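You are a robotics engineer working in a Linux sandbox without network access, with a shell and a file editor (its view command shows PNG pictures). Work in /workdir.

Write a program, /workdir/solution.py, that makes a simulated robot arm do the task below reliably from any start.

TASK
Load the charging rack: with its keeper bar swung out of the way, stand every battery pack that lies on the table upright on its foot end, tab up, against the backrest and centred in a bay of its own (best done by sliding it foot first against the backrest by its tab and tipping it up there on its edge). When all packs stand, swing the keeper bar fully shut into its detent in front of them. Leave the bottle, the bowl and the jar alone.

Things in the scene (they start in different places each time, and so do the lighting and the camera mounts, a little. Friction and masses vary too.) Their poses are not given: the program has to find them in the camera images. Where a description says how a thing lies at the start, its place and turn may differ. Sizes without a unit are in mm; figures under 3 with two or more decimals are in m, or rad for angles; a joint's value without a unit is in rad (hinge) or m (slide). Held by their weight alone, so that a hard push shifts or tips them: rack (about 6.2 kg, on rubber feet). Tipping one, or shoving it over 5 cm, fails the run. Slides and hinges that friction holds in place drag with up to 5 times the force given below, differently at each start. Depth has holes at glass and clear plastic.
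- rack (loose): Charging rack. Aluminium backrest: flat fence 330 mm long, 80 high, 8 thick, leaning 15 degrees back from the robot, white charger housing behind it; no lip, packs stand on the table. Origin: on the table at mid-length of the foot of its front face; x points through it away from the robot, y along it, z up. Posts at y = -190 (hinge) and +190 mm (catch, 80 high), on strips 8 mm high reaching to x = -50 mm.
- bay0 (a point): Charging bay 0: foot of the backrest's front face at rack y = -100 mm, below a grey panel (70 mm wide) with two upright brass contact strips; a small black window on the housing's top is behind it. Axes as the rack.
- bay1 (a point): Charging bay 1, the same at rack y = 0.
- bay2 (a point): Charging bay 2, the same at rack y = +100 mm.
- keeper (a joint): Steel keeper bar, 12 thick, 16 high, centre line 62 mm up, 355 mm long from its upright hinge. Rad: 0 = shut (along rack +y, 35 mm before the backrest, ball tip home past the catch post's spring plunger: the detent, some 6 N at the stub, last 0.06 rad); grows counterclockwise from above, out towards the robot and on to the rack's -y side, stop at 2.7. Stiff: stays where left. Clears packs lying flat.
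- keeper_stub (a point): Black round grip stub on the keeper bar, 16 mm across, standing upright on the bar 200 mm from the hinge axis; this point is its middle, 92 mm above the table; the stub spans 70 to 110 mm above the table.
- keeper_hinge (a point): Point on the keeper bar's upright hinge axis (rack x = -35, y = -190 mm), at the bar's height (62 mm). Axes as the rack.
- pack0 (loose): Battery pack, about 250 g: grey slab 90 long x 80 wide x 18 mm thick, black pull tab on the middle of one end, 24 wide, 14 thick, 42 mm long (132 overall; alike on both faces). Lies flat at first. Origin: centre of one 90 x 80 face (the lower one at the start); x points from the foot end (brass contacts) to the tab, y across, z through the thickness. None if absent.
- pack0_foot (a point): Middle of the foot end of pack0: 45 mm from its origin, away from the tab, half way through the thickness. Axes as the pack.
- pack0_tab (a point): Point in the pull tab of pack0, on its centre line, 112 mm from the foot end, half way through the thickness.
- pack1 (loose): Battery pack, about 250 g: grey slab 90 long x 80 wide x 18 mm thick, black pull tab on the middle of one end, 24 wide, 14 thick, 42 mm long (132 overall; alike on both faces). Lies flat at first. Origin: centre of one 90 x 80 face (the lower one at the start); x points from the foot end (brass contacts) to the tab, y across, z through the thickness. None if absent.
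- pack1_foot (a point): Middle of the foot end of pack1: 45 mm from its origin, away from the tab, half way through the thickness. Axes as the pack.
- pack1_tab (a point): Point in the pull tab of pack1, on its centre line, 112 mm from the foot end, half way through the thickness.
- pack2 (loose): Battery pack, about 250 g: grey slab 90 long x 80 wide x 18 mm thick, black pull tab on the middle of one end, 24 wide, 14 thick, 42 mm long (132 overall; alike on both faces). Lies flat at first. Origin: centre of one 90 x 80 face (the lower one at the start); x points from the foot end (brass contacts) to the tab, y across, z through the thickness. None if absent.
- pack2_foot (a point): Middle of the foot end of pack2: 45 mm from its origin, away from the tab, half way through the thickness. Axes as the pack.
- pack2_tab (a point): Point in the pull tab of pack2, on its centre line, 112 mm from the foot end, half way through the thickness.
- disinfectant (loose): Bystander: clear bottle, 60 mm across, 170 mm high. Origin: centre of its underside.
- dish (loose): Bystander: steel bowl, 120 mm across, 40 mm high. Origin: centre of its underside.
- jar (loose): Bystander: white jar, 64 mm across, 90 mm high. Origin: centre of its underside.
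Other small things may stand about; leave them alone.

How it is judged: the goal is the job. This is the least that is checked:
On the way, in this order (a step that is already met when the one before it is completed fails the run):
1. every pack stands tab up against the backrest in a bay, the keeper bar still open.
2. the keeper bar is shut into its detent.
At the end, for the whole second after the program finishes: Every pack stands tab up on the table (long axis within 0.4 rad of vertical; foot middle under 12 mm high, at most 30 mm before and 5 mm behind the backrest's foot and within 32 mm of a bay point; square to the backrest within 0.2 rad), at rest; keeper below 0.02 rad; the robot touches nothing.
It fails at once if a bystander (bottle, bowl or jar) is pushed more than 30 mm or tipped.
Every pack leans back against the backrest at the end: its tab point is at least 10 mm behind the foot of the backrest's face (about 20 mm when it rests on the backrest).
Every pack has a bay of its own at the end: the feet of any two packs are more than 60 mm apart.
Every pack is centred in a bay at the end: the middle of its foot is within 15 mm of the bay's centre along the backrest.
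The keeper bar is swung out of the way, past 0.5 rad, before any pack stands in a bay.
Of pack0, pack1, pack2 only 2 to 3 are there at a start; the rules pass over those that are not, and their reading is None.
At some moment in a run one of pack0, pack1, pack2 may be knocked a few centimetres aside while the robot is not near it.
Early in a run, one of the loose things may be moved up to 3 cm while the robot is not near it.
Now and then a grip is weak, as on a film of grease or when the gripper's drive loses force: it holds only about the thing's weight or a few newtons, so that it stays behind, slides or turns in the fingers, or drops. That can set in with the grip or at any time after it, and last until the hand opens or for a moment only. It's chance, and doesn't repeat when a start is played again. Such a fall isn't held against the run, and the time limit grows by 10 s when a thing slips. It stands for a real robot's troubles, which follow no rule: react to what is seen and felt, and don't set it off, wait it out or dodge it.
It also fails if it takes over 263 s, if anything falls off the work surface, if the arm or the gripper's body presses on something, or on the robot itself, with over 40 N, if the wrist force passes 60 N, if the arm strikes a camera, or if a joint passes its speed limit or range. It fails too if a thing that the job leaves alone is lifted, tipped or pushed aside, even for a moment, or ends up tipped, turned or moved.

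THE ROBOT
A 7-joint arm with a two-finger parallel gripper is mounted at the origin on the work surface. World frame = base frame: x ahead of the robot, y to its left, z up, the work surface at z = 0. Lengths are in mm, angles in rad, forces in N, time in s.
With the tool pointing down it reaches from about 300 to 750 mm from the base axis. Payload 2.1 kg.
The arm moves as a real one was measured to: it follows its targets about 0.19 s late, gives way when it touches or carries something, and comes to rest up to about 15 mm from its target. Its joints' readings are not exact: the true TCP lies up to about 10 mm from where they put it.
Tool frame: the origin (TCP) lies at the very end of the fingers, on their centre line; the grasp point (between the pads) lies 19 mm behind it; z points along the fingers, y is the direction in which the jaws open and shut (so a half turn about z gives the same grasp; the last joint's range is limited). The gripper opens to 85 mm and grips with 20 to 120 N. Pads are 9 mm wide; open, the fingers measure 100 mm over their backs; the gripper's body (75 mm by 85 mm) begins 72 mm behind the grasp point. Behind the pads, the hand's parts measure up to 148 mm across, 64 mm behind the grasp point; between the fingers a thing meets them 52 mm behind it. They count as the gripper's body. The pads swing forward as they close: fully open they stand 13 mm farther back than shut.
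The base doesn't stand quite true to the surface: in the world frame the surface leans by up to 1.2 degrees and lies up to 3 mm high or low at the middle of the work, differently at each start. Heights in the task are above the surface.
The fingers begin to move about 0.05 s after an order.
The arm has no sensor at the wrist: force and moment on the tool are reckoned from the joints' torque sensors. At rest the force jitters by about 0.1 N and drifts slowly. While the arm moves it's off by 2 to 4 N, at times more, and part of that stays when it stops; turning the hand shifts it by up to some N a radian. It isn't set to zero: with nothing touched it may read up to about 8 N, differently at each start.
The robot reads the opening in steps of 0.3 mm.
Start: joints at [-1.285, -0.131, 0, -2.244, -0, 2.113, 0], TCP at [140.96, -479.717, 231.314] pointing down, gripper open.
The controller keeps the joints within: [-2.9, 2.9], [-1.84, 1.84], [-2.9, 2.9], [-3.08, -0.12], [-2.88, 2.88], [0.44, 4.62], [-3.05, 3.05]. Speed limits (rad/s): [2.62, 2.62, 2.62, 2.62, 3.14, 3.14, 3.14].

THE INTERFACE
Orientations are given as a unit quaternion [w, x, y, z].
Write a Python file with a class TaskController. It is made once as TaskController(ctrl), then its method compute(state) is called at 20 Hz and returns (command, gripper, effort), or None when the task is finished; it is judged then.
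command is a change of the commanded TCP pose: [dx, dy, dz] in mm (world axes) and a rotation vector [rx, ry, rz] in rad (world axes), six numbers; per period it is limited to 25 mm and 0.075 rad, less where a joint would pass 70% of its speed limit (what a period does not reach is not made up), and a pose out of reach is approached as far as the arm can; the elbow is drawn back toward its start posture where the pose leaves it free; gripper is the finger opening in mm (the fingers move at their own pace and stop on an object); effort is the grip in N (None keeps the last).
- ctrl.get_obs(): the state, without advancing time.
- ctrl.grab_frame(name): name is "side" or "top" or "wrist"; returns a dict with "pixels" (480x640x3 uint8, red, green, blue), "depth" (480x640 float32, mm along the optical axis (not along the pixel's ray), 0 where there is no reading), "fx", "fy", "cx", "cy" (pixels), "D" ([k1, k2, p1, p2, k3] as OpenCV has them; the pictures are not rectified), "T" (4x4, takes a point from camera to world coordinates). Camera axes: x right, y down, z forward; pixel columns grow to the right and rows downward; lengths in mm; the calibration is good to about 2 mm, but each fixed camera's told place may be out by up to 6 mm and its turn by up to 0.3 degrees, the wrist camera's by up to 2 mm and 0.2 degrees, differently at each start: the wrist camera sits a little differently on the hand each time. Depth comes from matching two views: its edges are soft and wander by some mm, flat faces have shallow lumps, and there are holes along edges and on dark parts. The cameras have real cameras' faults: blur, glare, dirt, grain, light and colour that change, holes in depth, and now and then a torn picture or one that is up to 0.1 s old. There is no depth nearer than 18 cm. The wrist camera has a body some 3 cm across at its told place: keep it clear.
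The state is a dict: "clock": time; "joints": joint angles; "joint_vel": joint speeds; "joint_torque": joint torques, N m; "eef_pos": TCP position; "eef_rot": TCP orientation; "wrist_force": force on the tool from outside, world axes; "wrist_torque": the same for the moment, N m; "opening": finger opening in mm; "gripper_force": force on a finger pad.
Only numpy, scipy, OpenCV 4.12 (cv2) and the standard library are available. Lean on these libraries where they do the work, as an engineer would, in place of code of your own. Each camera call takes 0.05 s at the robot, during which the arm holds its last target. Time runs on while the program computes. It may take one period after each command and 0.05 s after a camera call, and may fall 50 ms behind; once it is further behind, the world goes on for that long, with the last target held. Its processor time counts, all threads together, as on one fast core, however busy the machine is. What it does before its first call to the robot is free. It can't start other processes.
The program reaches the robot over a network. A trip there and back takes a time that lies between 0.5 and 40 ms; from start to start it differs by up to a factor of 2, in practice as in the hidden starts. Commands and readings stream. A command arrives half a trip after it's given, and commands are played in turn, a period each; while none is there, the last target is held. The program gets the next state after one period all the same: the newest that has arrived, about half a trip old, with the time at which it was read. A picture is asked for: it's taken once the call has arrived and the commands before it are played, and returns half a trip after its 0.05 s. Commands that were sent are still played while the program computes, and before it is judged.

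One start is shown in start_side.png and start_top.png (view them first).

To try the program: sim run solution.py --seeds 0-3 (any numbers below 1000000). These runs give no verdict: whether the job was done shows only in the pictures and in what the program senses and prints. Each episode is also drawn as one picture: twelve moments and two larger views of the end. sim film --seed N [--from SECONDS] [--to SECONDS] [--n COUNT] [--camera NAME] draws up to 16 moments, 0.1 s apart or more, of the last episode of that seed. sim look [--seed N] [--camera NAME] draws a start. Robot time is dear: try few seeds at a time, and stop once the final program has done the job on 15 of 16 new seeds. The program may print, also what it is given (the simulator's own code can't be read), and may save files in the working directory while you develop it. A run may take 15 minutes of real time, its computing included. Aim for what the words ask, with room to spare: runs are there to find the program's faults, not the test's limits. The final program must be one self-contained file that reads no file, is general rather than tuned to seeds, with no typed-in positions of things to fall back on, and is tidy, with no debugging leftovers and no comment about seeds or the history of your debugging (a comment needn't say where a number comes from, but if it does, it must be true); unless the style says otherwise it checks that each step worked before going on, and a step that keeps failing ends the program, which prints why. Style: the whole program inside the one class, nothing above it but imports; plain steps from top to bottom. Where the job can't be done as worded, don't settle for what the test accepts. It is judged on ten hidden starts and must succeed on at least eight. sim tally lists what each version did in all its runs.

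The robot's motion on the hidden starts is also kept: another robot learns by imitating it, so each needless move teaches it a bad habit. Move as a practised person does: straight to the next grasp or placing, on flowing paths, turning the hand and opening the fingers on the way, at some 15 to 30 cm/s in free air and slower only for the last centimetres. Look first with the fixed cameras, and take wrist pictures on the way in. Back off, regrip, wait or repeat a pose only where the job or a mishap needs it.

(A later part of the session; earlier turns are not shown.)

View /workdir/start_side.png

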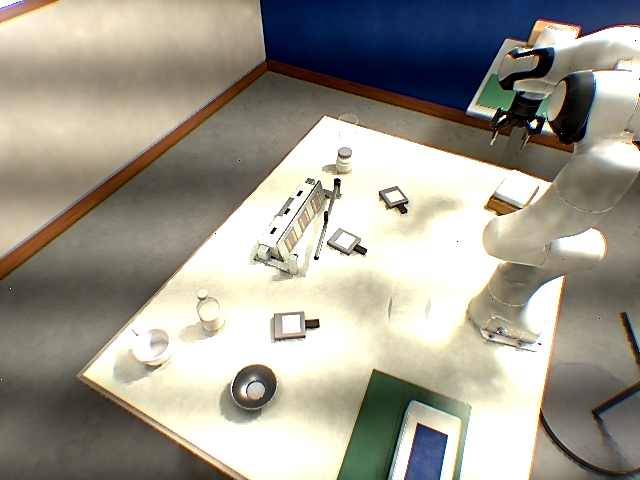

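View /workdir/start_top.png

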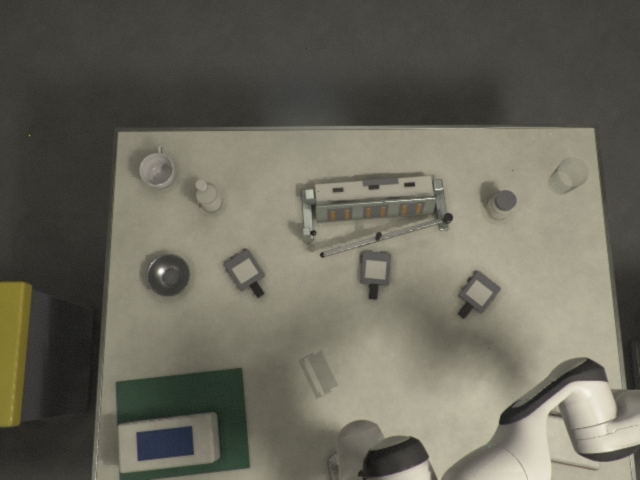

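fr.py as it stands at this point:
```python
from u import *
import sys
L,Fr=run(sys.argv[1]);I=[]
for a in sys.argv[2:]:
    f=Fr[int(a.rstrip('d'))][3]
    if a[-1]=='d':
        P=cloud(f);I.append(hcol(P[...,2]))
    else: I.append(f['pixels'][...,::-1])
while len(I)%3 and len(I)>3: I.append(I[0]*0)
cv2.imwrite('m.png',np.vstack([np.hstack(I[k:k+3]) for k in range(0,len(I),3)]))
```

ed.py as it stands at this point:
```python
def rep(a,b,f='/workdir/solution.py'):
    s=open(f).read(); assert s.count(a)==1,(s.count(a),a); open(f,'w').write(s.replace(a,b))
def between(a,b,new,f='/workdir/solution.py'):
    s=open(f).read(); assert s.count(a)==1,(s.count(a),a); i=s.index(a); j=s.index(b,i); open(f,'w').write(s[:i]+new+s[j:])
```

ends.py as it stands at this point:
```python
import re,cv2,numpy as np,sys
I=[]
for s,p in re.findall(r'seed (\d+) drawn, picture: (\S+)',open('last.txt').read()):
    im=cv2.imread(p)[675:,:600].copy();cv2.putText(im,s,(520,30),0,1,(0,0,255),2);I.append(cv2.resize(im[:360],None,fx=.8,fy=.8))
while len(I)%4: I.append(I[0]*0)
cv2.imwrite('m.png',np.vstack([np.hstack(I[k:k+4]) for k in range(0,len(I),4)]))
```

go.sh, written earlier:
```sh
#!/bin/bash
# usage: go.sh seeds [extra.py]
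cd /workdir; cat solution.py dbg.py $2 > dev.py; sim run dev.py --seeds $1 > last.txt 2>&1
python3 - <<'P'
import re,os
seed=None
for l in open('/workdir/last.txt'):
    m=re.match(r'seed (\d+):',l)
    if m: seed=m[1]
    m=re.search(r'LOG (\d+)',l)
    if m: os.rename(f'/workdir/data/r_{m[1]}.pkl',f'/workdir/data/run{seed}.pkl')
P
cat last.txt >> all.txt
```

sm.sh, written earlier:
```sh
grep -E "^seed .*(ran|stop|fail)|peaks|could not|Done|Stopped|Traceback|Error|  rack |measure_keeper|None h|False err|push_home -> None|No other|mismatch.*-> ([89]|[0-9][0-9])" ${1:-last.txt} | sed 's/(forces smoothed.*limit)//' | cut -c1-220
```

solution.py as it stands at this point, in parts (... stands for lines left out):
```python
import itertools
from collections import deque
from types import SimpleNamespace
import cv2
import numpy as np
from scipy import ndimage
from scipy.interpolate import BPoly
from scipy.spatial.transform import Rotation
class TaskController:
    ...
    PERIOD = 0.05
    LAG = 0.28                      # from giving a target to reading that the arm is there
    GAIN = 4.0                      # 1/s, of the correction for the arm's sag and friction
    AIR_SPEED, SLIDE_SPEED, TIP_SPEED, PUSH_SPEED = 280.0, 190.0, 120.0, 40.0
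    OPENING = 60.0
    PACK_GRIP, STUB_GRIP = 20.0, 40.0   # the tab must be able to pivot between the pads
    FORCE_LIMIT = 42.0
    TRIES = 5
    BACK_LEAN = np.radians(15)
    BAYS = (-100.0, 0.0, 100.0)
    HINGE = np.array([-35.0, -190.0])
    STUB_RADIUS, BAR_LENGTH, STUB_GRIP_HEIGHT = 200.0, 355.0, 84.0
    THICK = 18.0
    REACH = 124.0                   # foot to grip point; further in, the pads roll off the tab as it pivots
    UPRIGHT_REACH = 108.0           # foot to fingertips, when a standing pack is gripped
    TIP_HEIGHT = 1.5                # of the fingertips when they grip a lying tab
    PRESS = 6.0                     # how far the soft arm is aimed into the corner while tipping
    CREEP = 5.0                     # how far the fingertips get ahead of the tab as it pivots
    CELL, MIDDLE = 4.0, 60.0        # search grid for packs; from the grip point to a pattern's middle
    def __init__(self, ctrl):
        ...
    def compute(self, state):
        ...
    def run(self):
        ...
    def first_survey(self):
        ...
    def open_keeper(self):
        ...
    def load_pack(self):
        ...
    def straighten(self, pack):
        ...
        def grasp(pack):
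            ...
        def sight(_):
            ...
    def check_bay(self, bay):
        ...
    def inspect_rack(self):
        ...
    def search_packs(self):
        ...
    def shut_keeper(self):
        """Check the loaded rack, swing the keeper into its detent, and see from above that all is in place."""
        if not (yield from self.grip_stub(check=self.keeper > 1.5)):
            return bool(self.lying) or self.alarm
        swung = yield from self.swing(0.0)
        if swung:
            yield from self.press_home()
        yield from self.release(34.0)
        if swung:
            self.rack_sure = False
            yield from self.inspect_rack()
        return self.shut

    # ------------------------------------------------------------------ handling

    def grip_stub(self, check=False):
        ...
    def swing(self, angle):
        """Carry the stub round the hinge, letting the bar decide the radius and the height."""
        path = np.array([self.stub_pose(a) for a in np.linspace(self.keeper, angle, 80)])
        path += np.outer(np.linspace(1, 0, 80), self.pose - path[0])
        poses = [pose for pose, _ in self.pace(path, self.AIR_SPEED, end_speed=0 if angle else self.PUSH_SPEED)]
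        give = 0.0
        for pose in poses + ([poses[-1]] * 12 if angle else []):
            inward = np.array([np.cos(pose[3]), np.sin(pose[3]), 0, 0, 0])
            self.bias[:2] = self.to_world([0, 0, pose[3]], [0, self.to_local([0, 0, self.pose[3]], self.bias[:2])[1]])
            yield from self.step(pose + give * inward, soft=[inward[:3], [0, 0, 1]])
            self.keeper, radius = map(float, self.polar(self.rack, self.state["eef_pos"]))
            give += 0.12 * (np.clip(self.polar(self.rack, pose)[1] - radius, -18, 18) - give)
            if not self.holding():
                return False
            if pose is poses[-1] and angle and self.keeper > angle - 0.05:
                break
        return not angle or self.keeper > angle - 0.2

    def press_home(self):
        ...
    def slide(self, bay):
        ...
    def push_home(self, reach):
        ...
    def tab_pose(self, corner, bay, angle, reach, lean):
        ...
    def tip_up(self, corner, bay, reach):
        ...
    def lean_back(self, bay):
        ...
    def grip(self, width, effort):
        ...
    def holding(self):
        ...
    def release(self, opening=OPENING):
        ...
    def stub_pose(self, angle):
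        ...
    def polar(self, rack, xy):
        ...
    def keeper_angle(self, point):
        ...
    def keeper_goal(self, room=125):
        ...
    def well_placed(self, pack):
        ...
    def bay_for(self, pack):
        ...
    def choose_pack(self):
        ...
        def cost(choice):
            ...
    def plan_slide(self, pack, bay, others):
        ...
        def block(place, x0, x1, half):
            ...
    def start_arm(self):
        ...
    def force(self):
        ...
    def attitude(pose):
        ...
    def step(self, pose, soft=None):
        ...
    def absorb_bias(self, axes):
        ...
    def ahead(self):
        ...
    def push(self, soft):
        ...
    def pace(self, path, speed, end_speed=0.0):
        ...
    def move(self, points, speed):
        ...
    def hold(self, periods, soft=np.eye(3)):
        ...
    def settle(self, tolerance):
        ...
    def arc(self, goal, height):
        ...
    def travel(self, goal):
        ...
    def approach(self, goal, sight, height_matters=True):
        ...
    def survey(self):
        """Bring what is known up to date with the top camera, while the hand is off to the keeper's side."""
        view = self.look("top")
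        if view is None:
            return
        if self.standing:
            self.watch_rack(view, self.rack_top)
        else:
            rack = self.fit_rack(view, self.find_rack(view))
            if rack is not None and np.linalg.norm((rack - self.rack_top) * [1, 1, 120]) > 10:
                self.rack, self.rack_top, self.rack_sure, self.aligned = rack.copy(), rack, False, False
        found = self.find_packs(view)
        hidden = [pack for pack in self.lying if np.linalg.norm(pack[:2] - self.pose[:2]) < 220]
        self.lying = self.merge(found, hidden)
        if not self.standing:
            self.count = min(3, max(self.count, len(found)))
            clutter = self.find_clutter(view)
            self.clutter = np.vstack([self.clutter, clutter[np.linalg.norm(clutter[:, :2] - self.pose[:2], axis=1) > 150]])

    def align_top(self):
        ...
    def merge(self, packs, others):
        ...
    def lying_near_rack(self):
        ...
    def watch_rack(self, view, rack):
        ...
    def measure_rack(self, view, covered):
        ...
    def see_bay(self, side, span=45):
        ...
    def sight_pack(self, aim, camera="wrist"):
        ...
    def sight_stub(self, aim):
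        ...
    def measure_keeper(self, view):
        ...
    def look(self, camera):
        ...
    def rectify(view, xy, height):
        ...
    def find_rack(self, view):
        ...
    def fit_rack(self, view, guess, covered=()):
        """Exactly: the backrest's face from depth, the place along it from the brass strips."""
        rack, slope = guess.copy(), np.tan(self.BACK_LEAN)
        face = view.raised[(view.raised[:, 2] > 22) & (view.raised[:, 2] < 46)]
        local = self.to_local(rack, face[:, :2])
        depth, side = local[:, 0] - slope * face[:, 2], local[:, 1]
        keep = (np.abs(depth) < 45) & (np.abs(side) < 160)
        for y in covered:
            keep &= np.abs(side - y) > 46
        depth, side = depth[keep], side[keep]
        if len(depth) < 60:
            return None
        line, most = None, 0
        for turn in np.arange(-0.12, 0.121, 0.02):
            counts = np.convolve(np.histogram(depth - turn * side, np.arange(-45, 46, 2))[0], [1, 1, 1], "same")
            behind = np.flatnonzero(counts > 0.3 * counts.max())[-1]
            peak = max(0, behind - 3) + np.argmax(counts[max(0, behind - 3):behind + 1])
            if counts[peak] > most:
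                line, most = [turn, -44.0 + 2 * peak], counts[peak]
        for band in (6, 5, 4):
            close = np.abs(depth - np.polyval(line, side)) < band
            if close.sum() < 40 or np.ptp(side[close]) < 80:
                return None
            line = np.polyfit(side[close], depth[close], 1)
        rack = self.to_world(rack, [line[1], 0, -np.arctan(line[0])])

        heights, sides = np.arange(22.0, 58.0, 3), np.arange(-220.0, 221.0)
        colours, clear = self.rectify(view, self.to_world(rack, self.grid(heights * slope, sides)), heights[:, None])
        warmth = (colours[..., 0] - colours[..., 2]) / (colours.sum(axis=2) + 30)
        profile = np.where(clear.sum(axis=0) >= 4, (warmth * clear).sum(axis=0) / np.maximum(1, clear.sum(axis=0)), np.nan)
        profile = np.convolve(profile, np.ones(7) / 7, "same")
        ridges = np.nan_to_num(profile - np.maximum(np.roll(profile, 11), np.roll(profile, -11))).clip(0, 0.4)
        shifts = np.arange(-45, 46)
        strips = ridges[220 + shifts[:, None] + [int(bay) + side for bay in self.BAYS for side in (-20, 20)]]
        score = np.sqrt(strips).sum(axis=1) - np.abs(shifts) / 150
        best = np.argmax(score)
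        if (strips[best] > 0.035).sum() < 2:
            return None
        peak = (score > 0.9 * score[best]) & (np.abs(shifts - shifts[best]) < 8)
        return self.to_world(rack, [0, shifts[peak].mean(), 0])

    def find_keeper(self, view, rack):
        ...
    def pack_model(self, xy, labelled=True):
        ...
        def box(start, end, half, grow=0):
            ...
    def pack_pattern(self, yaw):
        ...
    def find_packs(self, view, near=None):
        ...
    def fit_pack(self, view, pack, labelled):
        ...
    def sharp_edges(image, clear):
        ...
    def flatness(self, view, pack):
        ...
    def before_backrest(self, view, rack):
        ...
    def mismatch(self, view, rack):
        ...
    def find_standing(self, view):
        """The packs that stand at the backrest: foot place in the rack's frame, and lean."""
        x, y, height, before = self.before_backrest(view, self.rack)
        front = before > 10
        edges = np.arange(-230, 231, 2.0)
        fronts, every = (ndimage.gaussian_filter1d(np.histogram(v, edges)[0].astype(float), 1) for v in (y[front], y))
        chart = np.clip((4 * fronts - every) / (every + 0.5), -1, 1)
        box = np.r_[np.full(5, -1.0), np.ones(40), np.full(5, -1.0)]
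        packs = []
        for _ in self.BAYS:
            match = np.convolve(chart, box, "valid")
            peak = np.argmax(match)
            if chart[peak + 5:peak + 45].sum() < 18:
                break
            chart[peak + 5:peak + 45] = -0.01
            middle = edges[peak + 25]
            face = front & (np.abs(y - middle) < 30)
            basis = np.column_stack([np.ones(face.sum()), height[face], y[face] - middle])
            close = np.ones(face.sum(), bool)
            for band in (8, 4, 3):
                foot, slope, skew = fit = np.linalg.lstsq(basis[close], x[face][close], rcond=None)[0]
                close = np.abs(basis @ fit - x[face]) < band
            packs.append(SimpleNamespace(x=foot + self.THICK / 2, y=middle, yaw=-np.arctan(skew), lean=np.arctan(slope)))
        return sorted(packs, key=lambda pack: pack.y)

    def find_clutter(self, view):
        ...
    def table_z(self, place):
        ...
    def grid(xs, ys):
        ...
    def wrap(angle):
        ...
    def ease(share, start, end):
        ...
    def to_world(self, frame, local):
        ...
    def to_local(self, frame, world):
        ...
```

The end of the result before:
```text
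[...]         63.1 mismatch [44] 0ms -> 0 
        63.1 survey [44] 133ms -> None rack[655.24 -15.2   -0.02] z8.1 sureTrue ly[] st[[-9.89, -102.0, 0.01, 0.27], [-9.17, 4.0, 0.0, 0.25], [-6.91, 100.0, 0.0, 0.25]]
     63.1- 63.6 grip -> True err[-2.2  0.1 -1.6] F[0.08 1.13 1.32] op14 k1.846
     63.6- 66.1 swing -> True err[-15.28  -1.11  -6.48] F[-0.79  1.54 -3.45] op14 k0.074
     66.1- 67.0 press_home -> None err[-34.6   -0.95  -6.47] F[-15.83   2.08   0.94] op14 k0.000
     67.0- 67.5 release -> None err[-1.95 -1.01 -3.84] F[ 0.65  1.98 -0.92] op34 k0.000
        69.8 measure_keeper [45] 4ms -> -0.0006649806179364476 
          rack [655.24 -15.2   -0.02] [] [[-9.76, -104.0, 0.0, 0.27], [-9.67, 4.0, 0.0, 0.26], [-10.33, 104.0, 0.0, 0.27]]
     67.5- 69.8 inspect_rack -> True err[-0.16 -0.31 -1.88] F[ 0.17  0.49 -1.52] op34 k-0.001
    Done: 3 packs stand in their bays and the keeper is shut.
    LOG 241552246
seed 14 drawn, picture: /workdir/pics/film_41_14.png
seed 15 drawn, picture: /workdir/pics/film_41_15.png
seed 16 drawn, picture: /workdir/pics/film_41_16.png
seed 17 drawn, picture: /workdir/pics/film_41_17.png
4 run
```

```bash
cd /workdir && sim film --seed 17 --from 38 --to 44 --n 16 --camera top; python3 fr.py 15 9 10 11
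```

View /workdir/m.png

```text
picture: /workdir/pics/part_6_17.png
```

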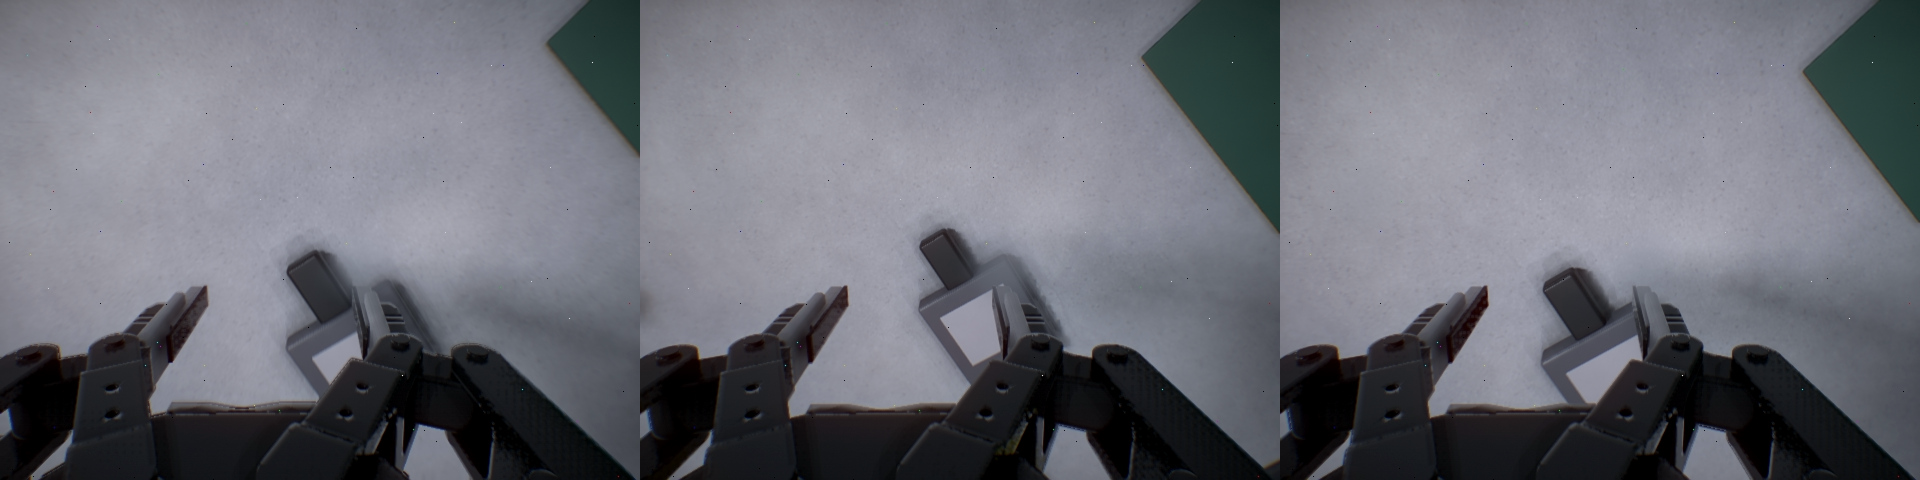

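View /workdir/pics/part_6_17.png

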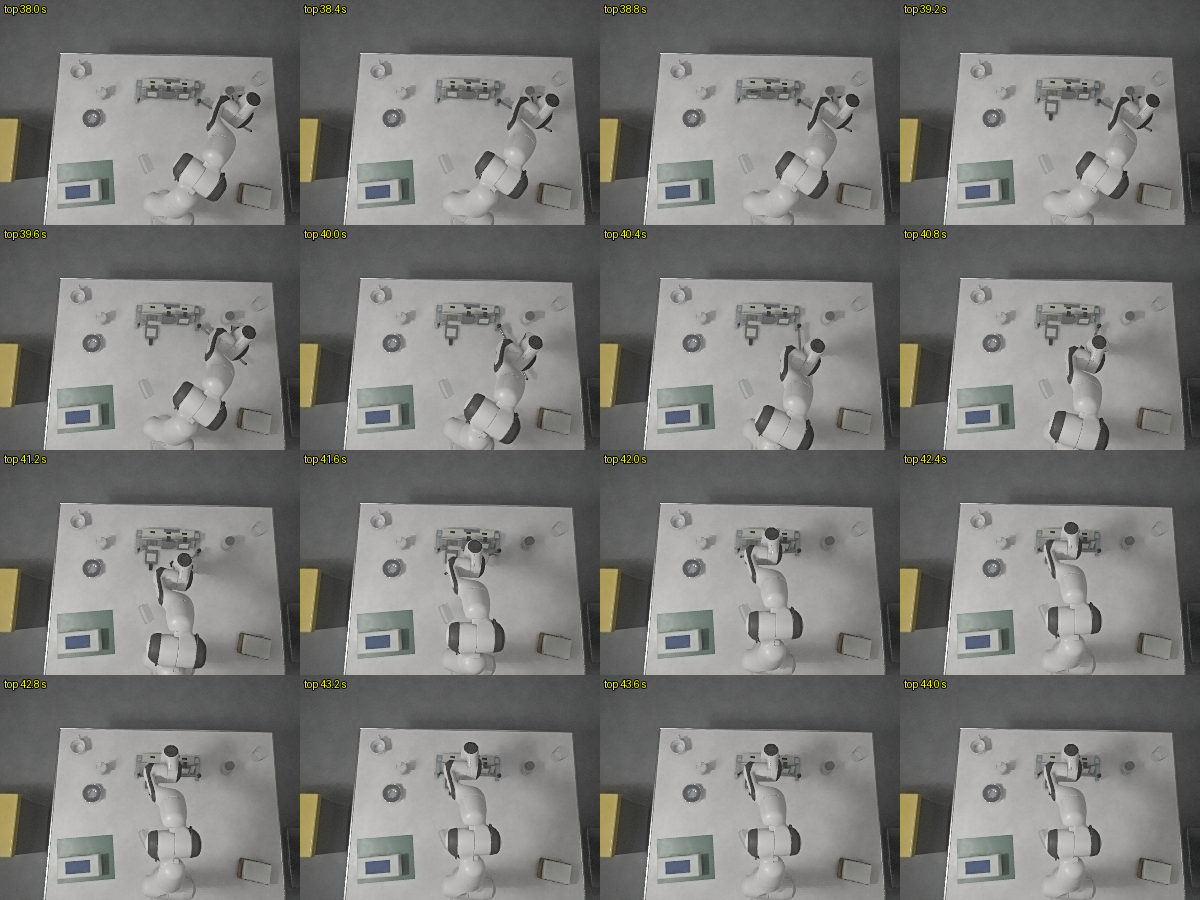

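```bash
cd /workdir && python3 - <<'E'
from ed import *
rep('''        """Carry the stub round the hinge, letting the bar decide the radius and the height."""
''','''        """Carry the stub round the hinge, letting the bar decide the radius and the height.

        When shutting, the rack gets a last look before the arm hides it from the top camera.
        """
''')
rep('''        give = 0.0
        for pose in poses + ([poses[-1]] * 12 if angle else []):
''','''        give, watching = 0.0, not angle and self.keeper > 1.5
        for pose in poses + ([poses[-1]] * 12 if angle else []):
            if watching and self.keeper_angle(pose) < 1.25:
                watching = False
                self.watch_rack(self.look("top"), self.rack_top)
                if self.alarm:
                    return False
''')
rep('''            yield from self.press_home()
        yield from self.release(34.0)
        if swung:
            self.rack_sure = False
            yield from self.inspect_rack()
        return self.shut
''','''            yield from self.press_home()
        elif self.alarm:
            self.keeper = self.keeper_angle(self.pose)
            yield from self.swing(self.keeper_goal())
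        yield from self.release(34.0)
        if swung:
            self.rack_sure = False
            yield from self.inspect_rack()
        return self.shut or self.alarm
''')
E
./go.sh 17-18; bash sm.sh; awk '/^seed 17: ran/,/^seed 18: ran/' last.txt | cut -c1-200 | tail -42;  python3 ends.py
```

View /workdir/m.png

```text
seed 17: ran (62.93 s, 0.42 s of it while the program computed)
  peaks : {'wrist_N': 18.19, 'joint_speed': 0.47}
        40.8 mismatch [28] 0ms -> 68 
     39.2- 40.8 swing -> False err[-11.63 -50.01  -1.17] F[-5.22 -1.45  3.1 ] op14 k1.522
          rack [655.03 -15.19  -0.02] [[502.8, 86.6, -0.0]] [[-9.58, -104.0, -0.0, 0.26], [-9.22, 2.0, 0.0, 0.25]]
        44.6 sight_pack [30] 71ms -> None h193
        61.2 measure_keeper [42] 0ms -> 0.0002453090633173444 
          rack [655.03 -15.19  -0.02] [] [[-9.46, -104.0, 0.0, 0.26], [-9.48, 4.0, 0.01, 0.26], [-10.23, 100.0, 0.0, 0.28]]
    Done: 3 packs stand in their bays and the keeper is shut.
seed 18: ran (38.03 s, 0.33 s of it while the program computed)
  peaks : {'wrist_N': 16.6, 'joint_speed': 0.48}
        17.7 sight_pack [12] 50ms -> None h178
        36.4 measure_keeper [23] 4ms -> 0.0008793788353958004 
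          rack [676.17  62.82  -0.1 ] [] [[-10.05, -104.0, 0.01, 0.26], [-10.64, 0.0, 0.0, 0.27]]
    Done: 2 packs stand in their bays and the keeper is shut.
        37.8 sight_stub [25] 20ms -> [ 507.29 -381.65   85.01    1.02    0.  ] h85 rack[654.29 -16.18  -0.02] True
        38.0 sight_stub [26] 24ms -> [ 507.56 -382.13   84.83    1.02    0.  ] h54 rack[654.29 -16.18  -0.02] True
     35.2- 38.6 approach -> (array([ 507.56, -382.13,   84.83,    1.02,    0.  ]), np.True_) err[0.4  1.45 3.68] F[-0.2   0.02 -0.11] op60 k2.604
        38.6 mismatch [27] 0ms -> 0 
        38.6 survey [27] 167ms -> None rack[654.29 -16.18  -0.02] z8.1 sureTrue ly[] st[[-12.81, -98.0, -0.0, 0.26], [-9.3, 2.0, 0.0, 0.26], [-9.09, 100.0, 0.0, 0.29]]
     38.6- 39.2 grip -> True err[2.32 0.64 0.28] F[-1.15 -0.59  0.39] op14 k2.604
        40.8 mismatch [28] 0ms -> 68 
     39.2- 40.8 swing -> False err[-11.63 -50.01  -1.17] F[-5.22 -1.45  3.1 ] op14 k1.522
     40.8- 42.2 swing -> True err[-2.87  8.35 -0.31] F[-0.59  0.78  0.18] op14 k1.807
     42.2- 42.5 release -> None err[-0.67 -0.77 -0.8 ] F[-0.43  0.45  0.78] op34 k1.807
          rack [655.03 -15.19  -0.02] [[502.8, 86.6, -0.0]] [[-9.58, -104.0, -0.0, 0.26], [-9.22, 2.0, 0.0, 0.25]]
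     42.5- 44.6 inspect_rack -> True err[-1.04 -2.33 -2.52] F[-0.3  -0.31  0.54] op34 k1.807
        44.6 sight_pack [30] 71ms -> None h193
        45.7 sight_pack [31] 64ms -> [505.67  89.73   8.01  -0.02   0.  ] h216
        46.0 sight_pack [32] 33ms -> [505.42  92.33   8.54  -0.02   0.  ] h150
        46.4 sight_pack [33] 35ms -> [504.71  93.31   8.47  -0.02   0.  ] h97
     44.6- 47.1 approach -> (array([504.71,  93.31,   8.47,  -0.02,   0.  ]), np.True_) err[0.35 0.96 0.78] F[-0.06 -0.25  1.35] op60 k1.807
        47.1 mismatch [34] 4ms -> 0 
     47.1- 47.6 grip -> True err[ 2.83  1.05 -1.03] F[-2.21 -0.37  2.74] op23 k1.807
     47.6- 47.9 slide -> True err[-8.47  7.06 -6.35] F[-2.53  0.67 -1.  ] op23 k1.807
     47.9- 48.7 push_home -> 1.8313710519497732 err[-11.38  -1.46  -2.87] F[-4.62 -0.96 -2.63] op23 k1.807
        51.0 see_bay [35] 25ms -> True rack[655.03 -15.19  -0.02] z8.3 sureTrue ly[] st[[-9.58, -104.0, -0.0, 0.26], [-9.22, 2.0, 0.0, 0.25], [-6.34, 102.0, -0.0, 0.22]]
     48.7- 51.0 tip_up -> True err[-9.37  1.46 -2.88] F[-1.2  -0.48 -0.72] op23 k1.807
     51.0- 51.4 release -> None err[-0.61 -3.88 -1.91] F[-1.27  0.9  -1.76] op46 k1.807
        51.4 see_bay [36] 23ms -> True rack[655.03 -15.19  -0.02] z8.2 sureTrue ly[] st[[-9.58, -104.0, -0.0, 0.26], [-9.22, 2.0, 0.0, 0.25], [-6.91, 100.0, 0.0, 0.26]]
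        53.3 sight_stub [37] 25ms -> [ 419.55 -257.6    85.84    0.26    0.  ] h123 rack[655.03 -15.19  -0.02] True
        53.7 sight_stub [38] 21ms -> [ 415.25 -257.39   85.14    0.26    0.  ] h88 rack[655.03 -15.19  -0.02] True
        53.9 sight_stub [39] 26ms -> [ 414.59 -256.74   85.01    0.25    0.  ] h57 rack[655.03 -15.19  -0.02] True
     51.4- 54.5 approach -> (array([ 414.59, -256.74,   85.01,    0.25,    0.  ]), np.True_) err[-2.6  -0.15  3.73] F[ 0.11 -0.07 -1.82] op60 k1.839
        54.5 mismatch [40] 0ms -> 0 
        54.5 survey [40] 110ms -> None rack[655.03 -15.19  -0.02] z8.2 sureTrue ly[] st[[-9.58, -104.0, -0.0, 0.26], [-9.22, 2.0, 0.0, 0.25], [-6.91, 100.0, 0.0, 0.26]]
     54.5- 55.1 grip -> True err[-2.17 -0.06 -1.45] F[-0.88  0.39  3.03] op14 k1.839
        55.9 mismatch [41] 0ms -> 0 
     55.1- 57.6 swing -> True err[-15.47  -1.1   -6.44] F[-0.59  1.21 -1.51] op14 k0.075
     57.6- 58.5 press_home -> None err[-34.33  -0.92  -6.41] F[-16.55   1.82   2.62] op14 k0.000
     58.5- 59.0 release -> None err[-1.94 -0.94 -3.88] F[-0.83  1.92  0.15] op34 k0.000
        61.2 measure_keeper [42] 0ms -> 0.0002453090633173444 
          rack [655.03 -15.19  -0.02] [] [[-9.46, -104.0, 0.0, 0.26], [-9.48, 4.0, 0.01, 0.26], [-10.23, 100.0, 0.0, 0.28]]
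     59.0- 61.2 inspect_rack -> True err[-0.14 -0.28 -1.88] F[-1.18  1.09  0.06] op34 k0.000
    Done: 3 packs stand in their bays and the keeper is shut.
    LOG 493995690
seed 18: ran (38.03 s, 0.33 s of it while the program computed)
```

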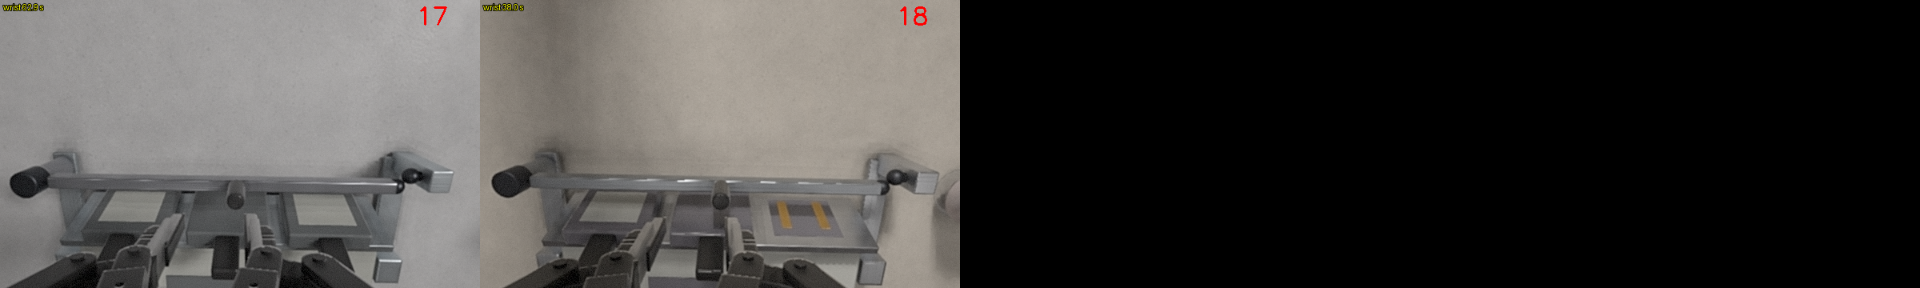

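```bash
cd /workdir && python3 - <<'E'
import ast,re
s=open('solution.py').read();t=ast.parse(s)
print([type(n).__name__ for n in t.body]); print('long',[(i+1,len(l)) for i,l in enumerate(s.split('\n')) if len(l)>120])
cls=t.body[-1]
for n in cls.body:
    names=[n.name] if isinstance(n,ast.FunctionDef) else [x.id for x in ast.walk(n) if isinstance(x,ast.Name) and isinstance(x.ctx,ast.Store)]
    for k in names:
        if len(re.findall(r'\b'+k+r'\b',s))<2: print('unused',k)
    if isinstance(n,ast.FunctionDef):
        st={x.id for x in ast.walk(n) if isinstance(x,ast.Name) and isinstance(x.ctx,ast.Store)}|{a.arg for a in n.args.args};ld={x.id for x in ast.walk(n) if isinstance(x,ast.Name) and isinstance(x.ctx,ast.Load)}
        if st-ld-{'_','self'}: print(n.name,st-ld-{'_','self'})
print([k for k in set(re.findall(r'self\.(\w+)',s)) if len(re.findall(r'\b'+k+r'\b',s))<2])
E
grep -n "print\|seed" solution.py; cat ends.py
```

```text
['Import', 'ImportFrom', 'ImportFrom', 'Import', 'Import', 'ImportFrom', 'ImportFrom', 'ImportFrom', 'ClassDef']
long [(709, 123), (895, 123), (1073, 121)]
unused __init__
unused compute
[]
70:            print("Stopped:", reason)
94:                print(f"Done: {len(self.standing)} packs stand in their bays and the keeper is shut.")
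100:            print(f"{self.state['clock']:.1f} s: could not {name}")
249:                print("No other pack is to be seen on the table.")
import re,cv2,numpy as np,sys
I=[]
for s,p in re.findall(r'seed (\d+) drawn, picture: (\S+)',open('last.txt').read()):
    im=cv2.imread(p)[675:,:600].copy();cv2.putText(im,s,(520,30),0,1,(0,0,255),2);I.append(cv2.resize(im[:360],None,fx=.8,fy=.8))
while len(I)%4: I.append(I[0]*0)
cv2.imwrite('m.png',np.vstack([np.hstack(I[k:k+4]) for k in range(0,len(I),4)]))
```

```bash
cd /workdir && python3 - <<'E'
from ed import *
rep('''            self.clutter = np.vstack([self.clutter, clutter[np.linalg.norm(clutter[:, :2] - self.pose[:2], axis=1) > 150]])
''','''            off_hand = np.linalg.norm(clutter[:, :2] - self.pose[:2], axis=1) > 150
            self.clutter = np.vstack([self.clutter, clutter[off_hand]])
''')
rep('''        profile = np.where(clear.sum(axis=0) >= 4, (warmth * clear).sum(axis=0) / np.maximum(1, clear.sum(axis=0)), np.nan)
''','''        shown = clear.sum(axis=0)
        profile = np.where(shown >= 4, (warmth * clear).sum(axis=0) / np.maximum(1, shown), np.nan)
''')
rep('''            packs.append(SimpleNamespace(x=foot + self.THICK / 2, y=middle, yaw=-np.arctan(skew), lean=np.arctan(slope)))
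''','''            packs.append(SimpleNamespace(x=foot + self.THICK / 2, y=middle,
                                         yaw=-np.arctan(skew), lean=np.arctan(slope)))
''')
E
sim run solution.py --seeds 100-103 > last.txt 2>&1; cat last.txt | tee -a final.txt | cut -c1-200; python3 ends.py
```

View /workdir/m.png

```text
seed 100: ran (34.73 s, 0.12 s of it while the program computed)
  peaks (forces smoothed over 0.04 s; joint_speed as a share of its limit): {'wrist_N': 16.75, 'joint_speed': 0.47}
  printed:
    Done: 2 packs stand in their bays and the keeper is shut.
seed 101: ran (51.1 s, 0.26 s of it while the program computed)
  peaks (forces smoothed over 0.04 s; joint_speed as a share of its limit): {'wrist_N': 15.12, 'joint_speed': 0.48}
  printed:
    Done: 2 packs stand in their bays and the keeper is shut.
seed 102: ran (36.97 s, 0.13 s of it while the program computed)
  peaks (forces smoothed over 0.04 s; joint_speed as a share of its limit): {'wrist_N': 16.33, 'joint_speed': 0.48}
  printed:
    Done: 2 packs stand in their bays and the keeper is shut.
seed 103: ran (48.67 s, 0.18 s of it while the program computed)
  peaks (forces smoothed over 0.04 s; joint_speed as a share of its limit): {'wrist_N': 17.63, 'joint_speed': 0.46}
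  printed:
    13.6 s: could not load a pack
    Done: 2 packs stand in their bays and the keeper is shut.
seed 100 drawn, picture: /workdir/pics/film_47_100.png
seed 101 drawn, picture: /workdir/pics/film_47_101.png
seed 102 drawn, picture: /workdir/pics/film_47_102.png
seed 103 drawn, picture: /workdir/pics/film_47_103.png
4 run
```

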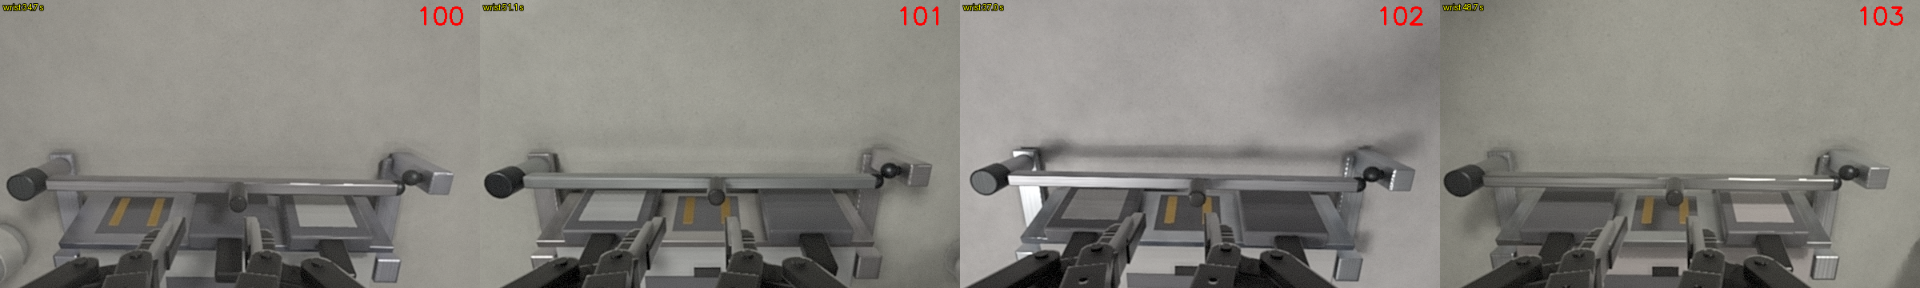

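View /workdir/pics/film_47_101.png

View /workdir/pics/film_47_103.png

```bash
cd /workdir && sim film --seed 103 --from 9 --to 16.5 --n 16 --camera wrist
```

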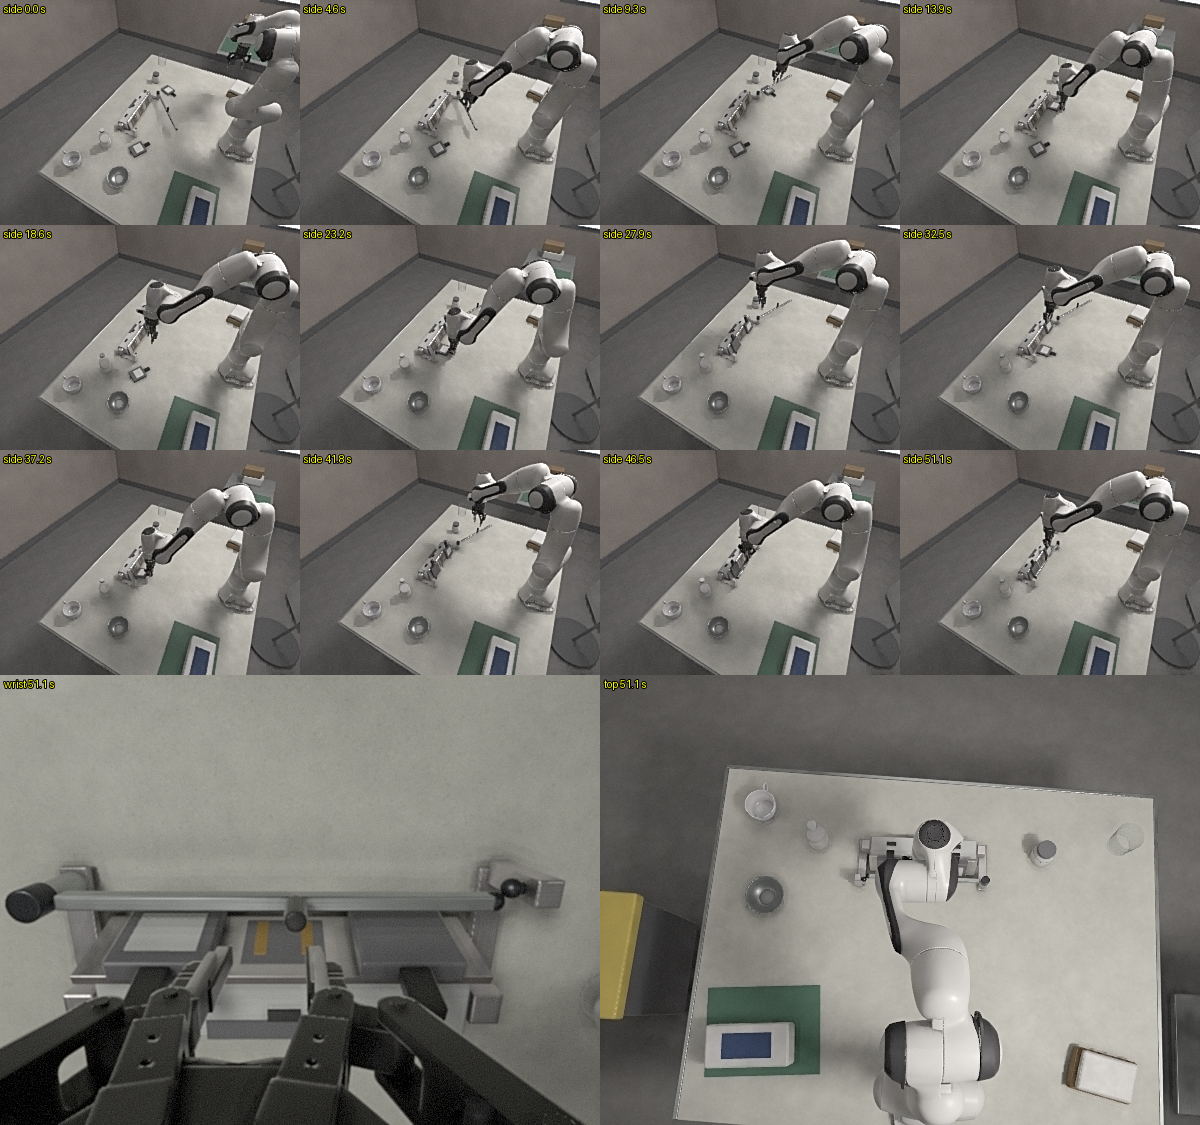

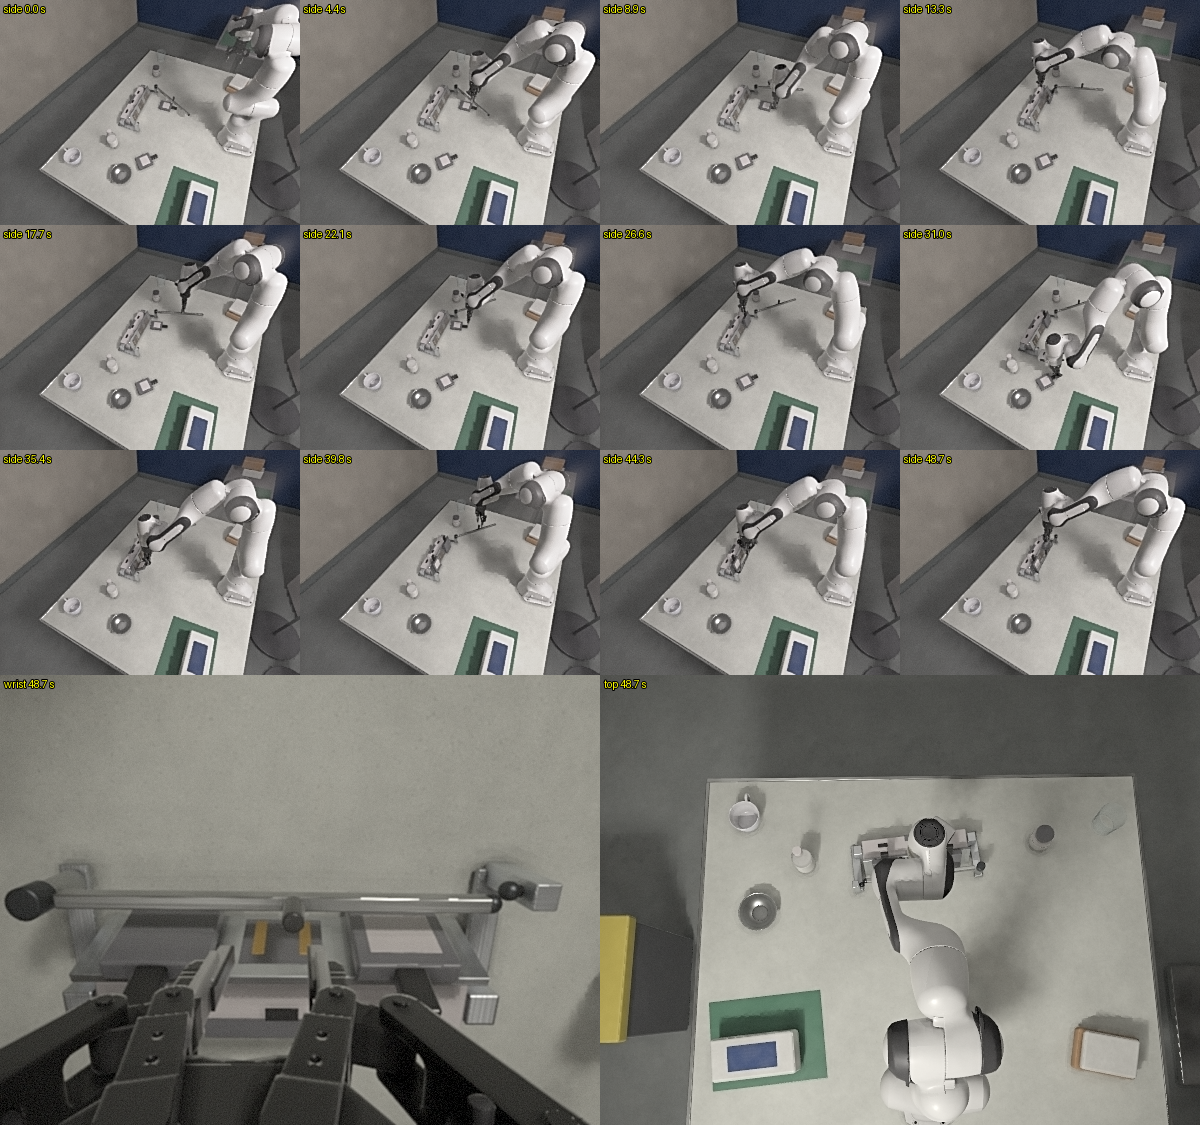

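```text
picture: /workdir/pics/part_7_103.png
```

View /workdir/pics/part_7_103.png

```bash
cd /workdir && sim film --seed 103 --from 11.2 --to 13.6 --n 16 --camera side;  sim film --seed 101 --from 26 --to 32 --n 16 --camera side
```

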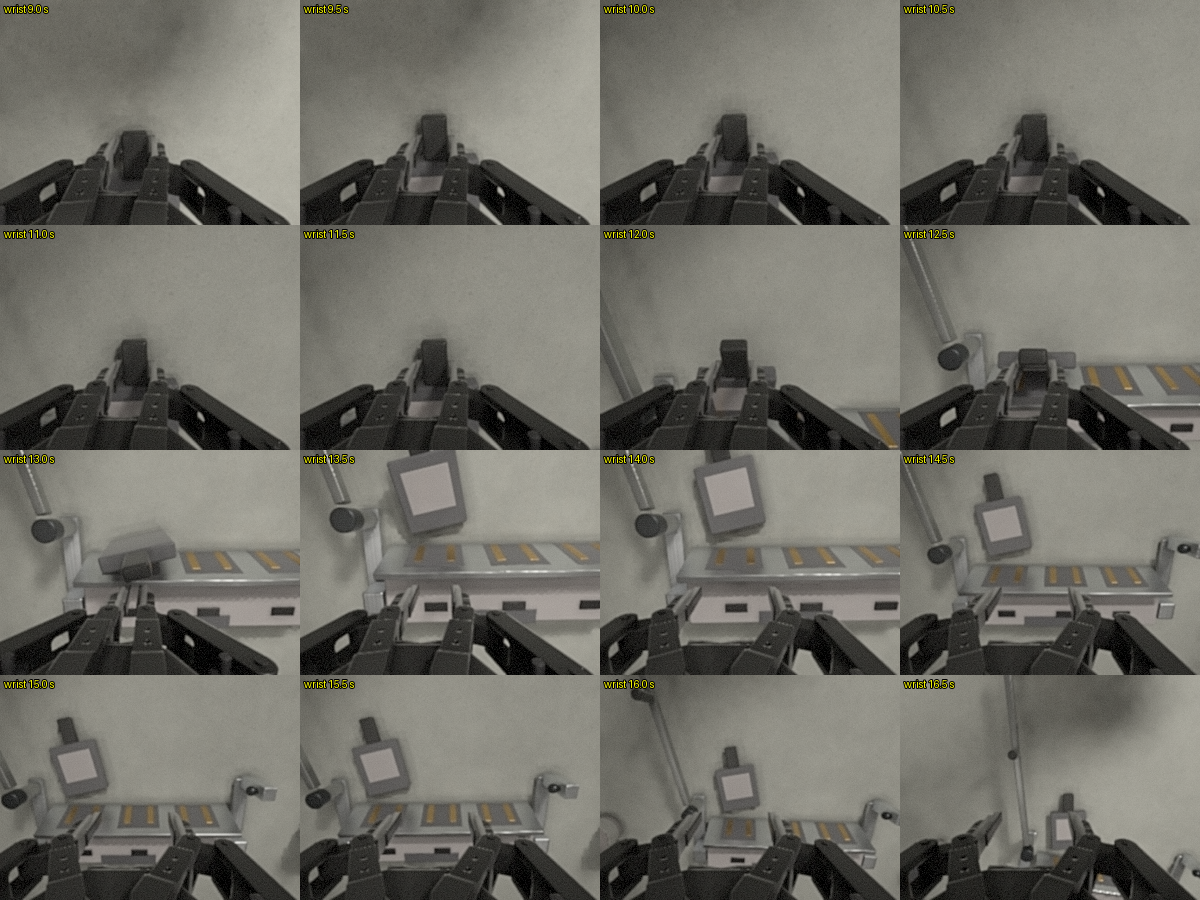

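```text
picture: /workdir/pics/part_8_103.png
picture: /workdir/pics/part_9_101.png
```

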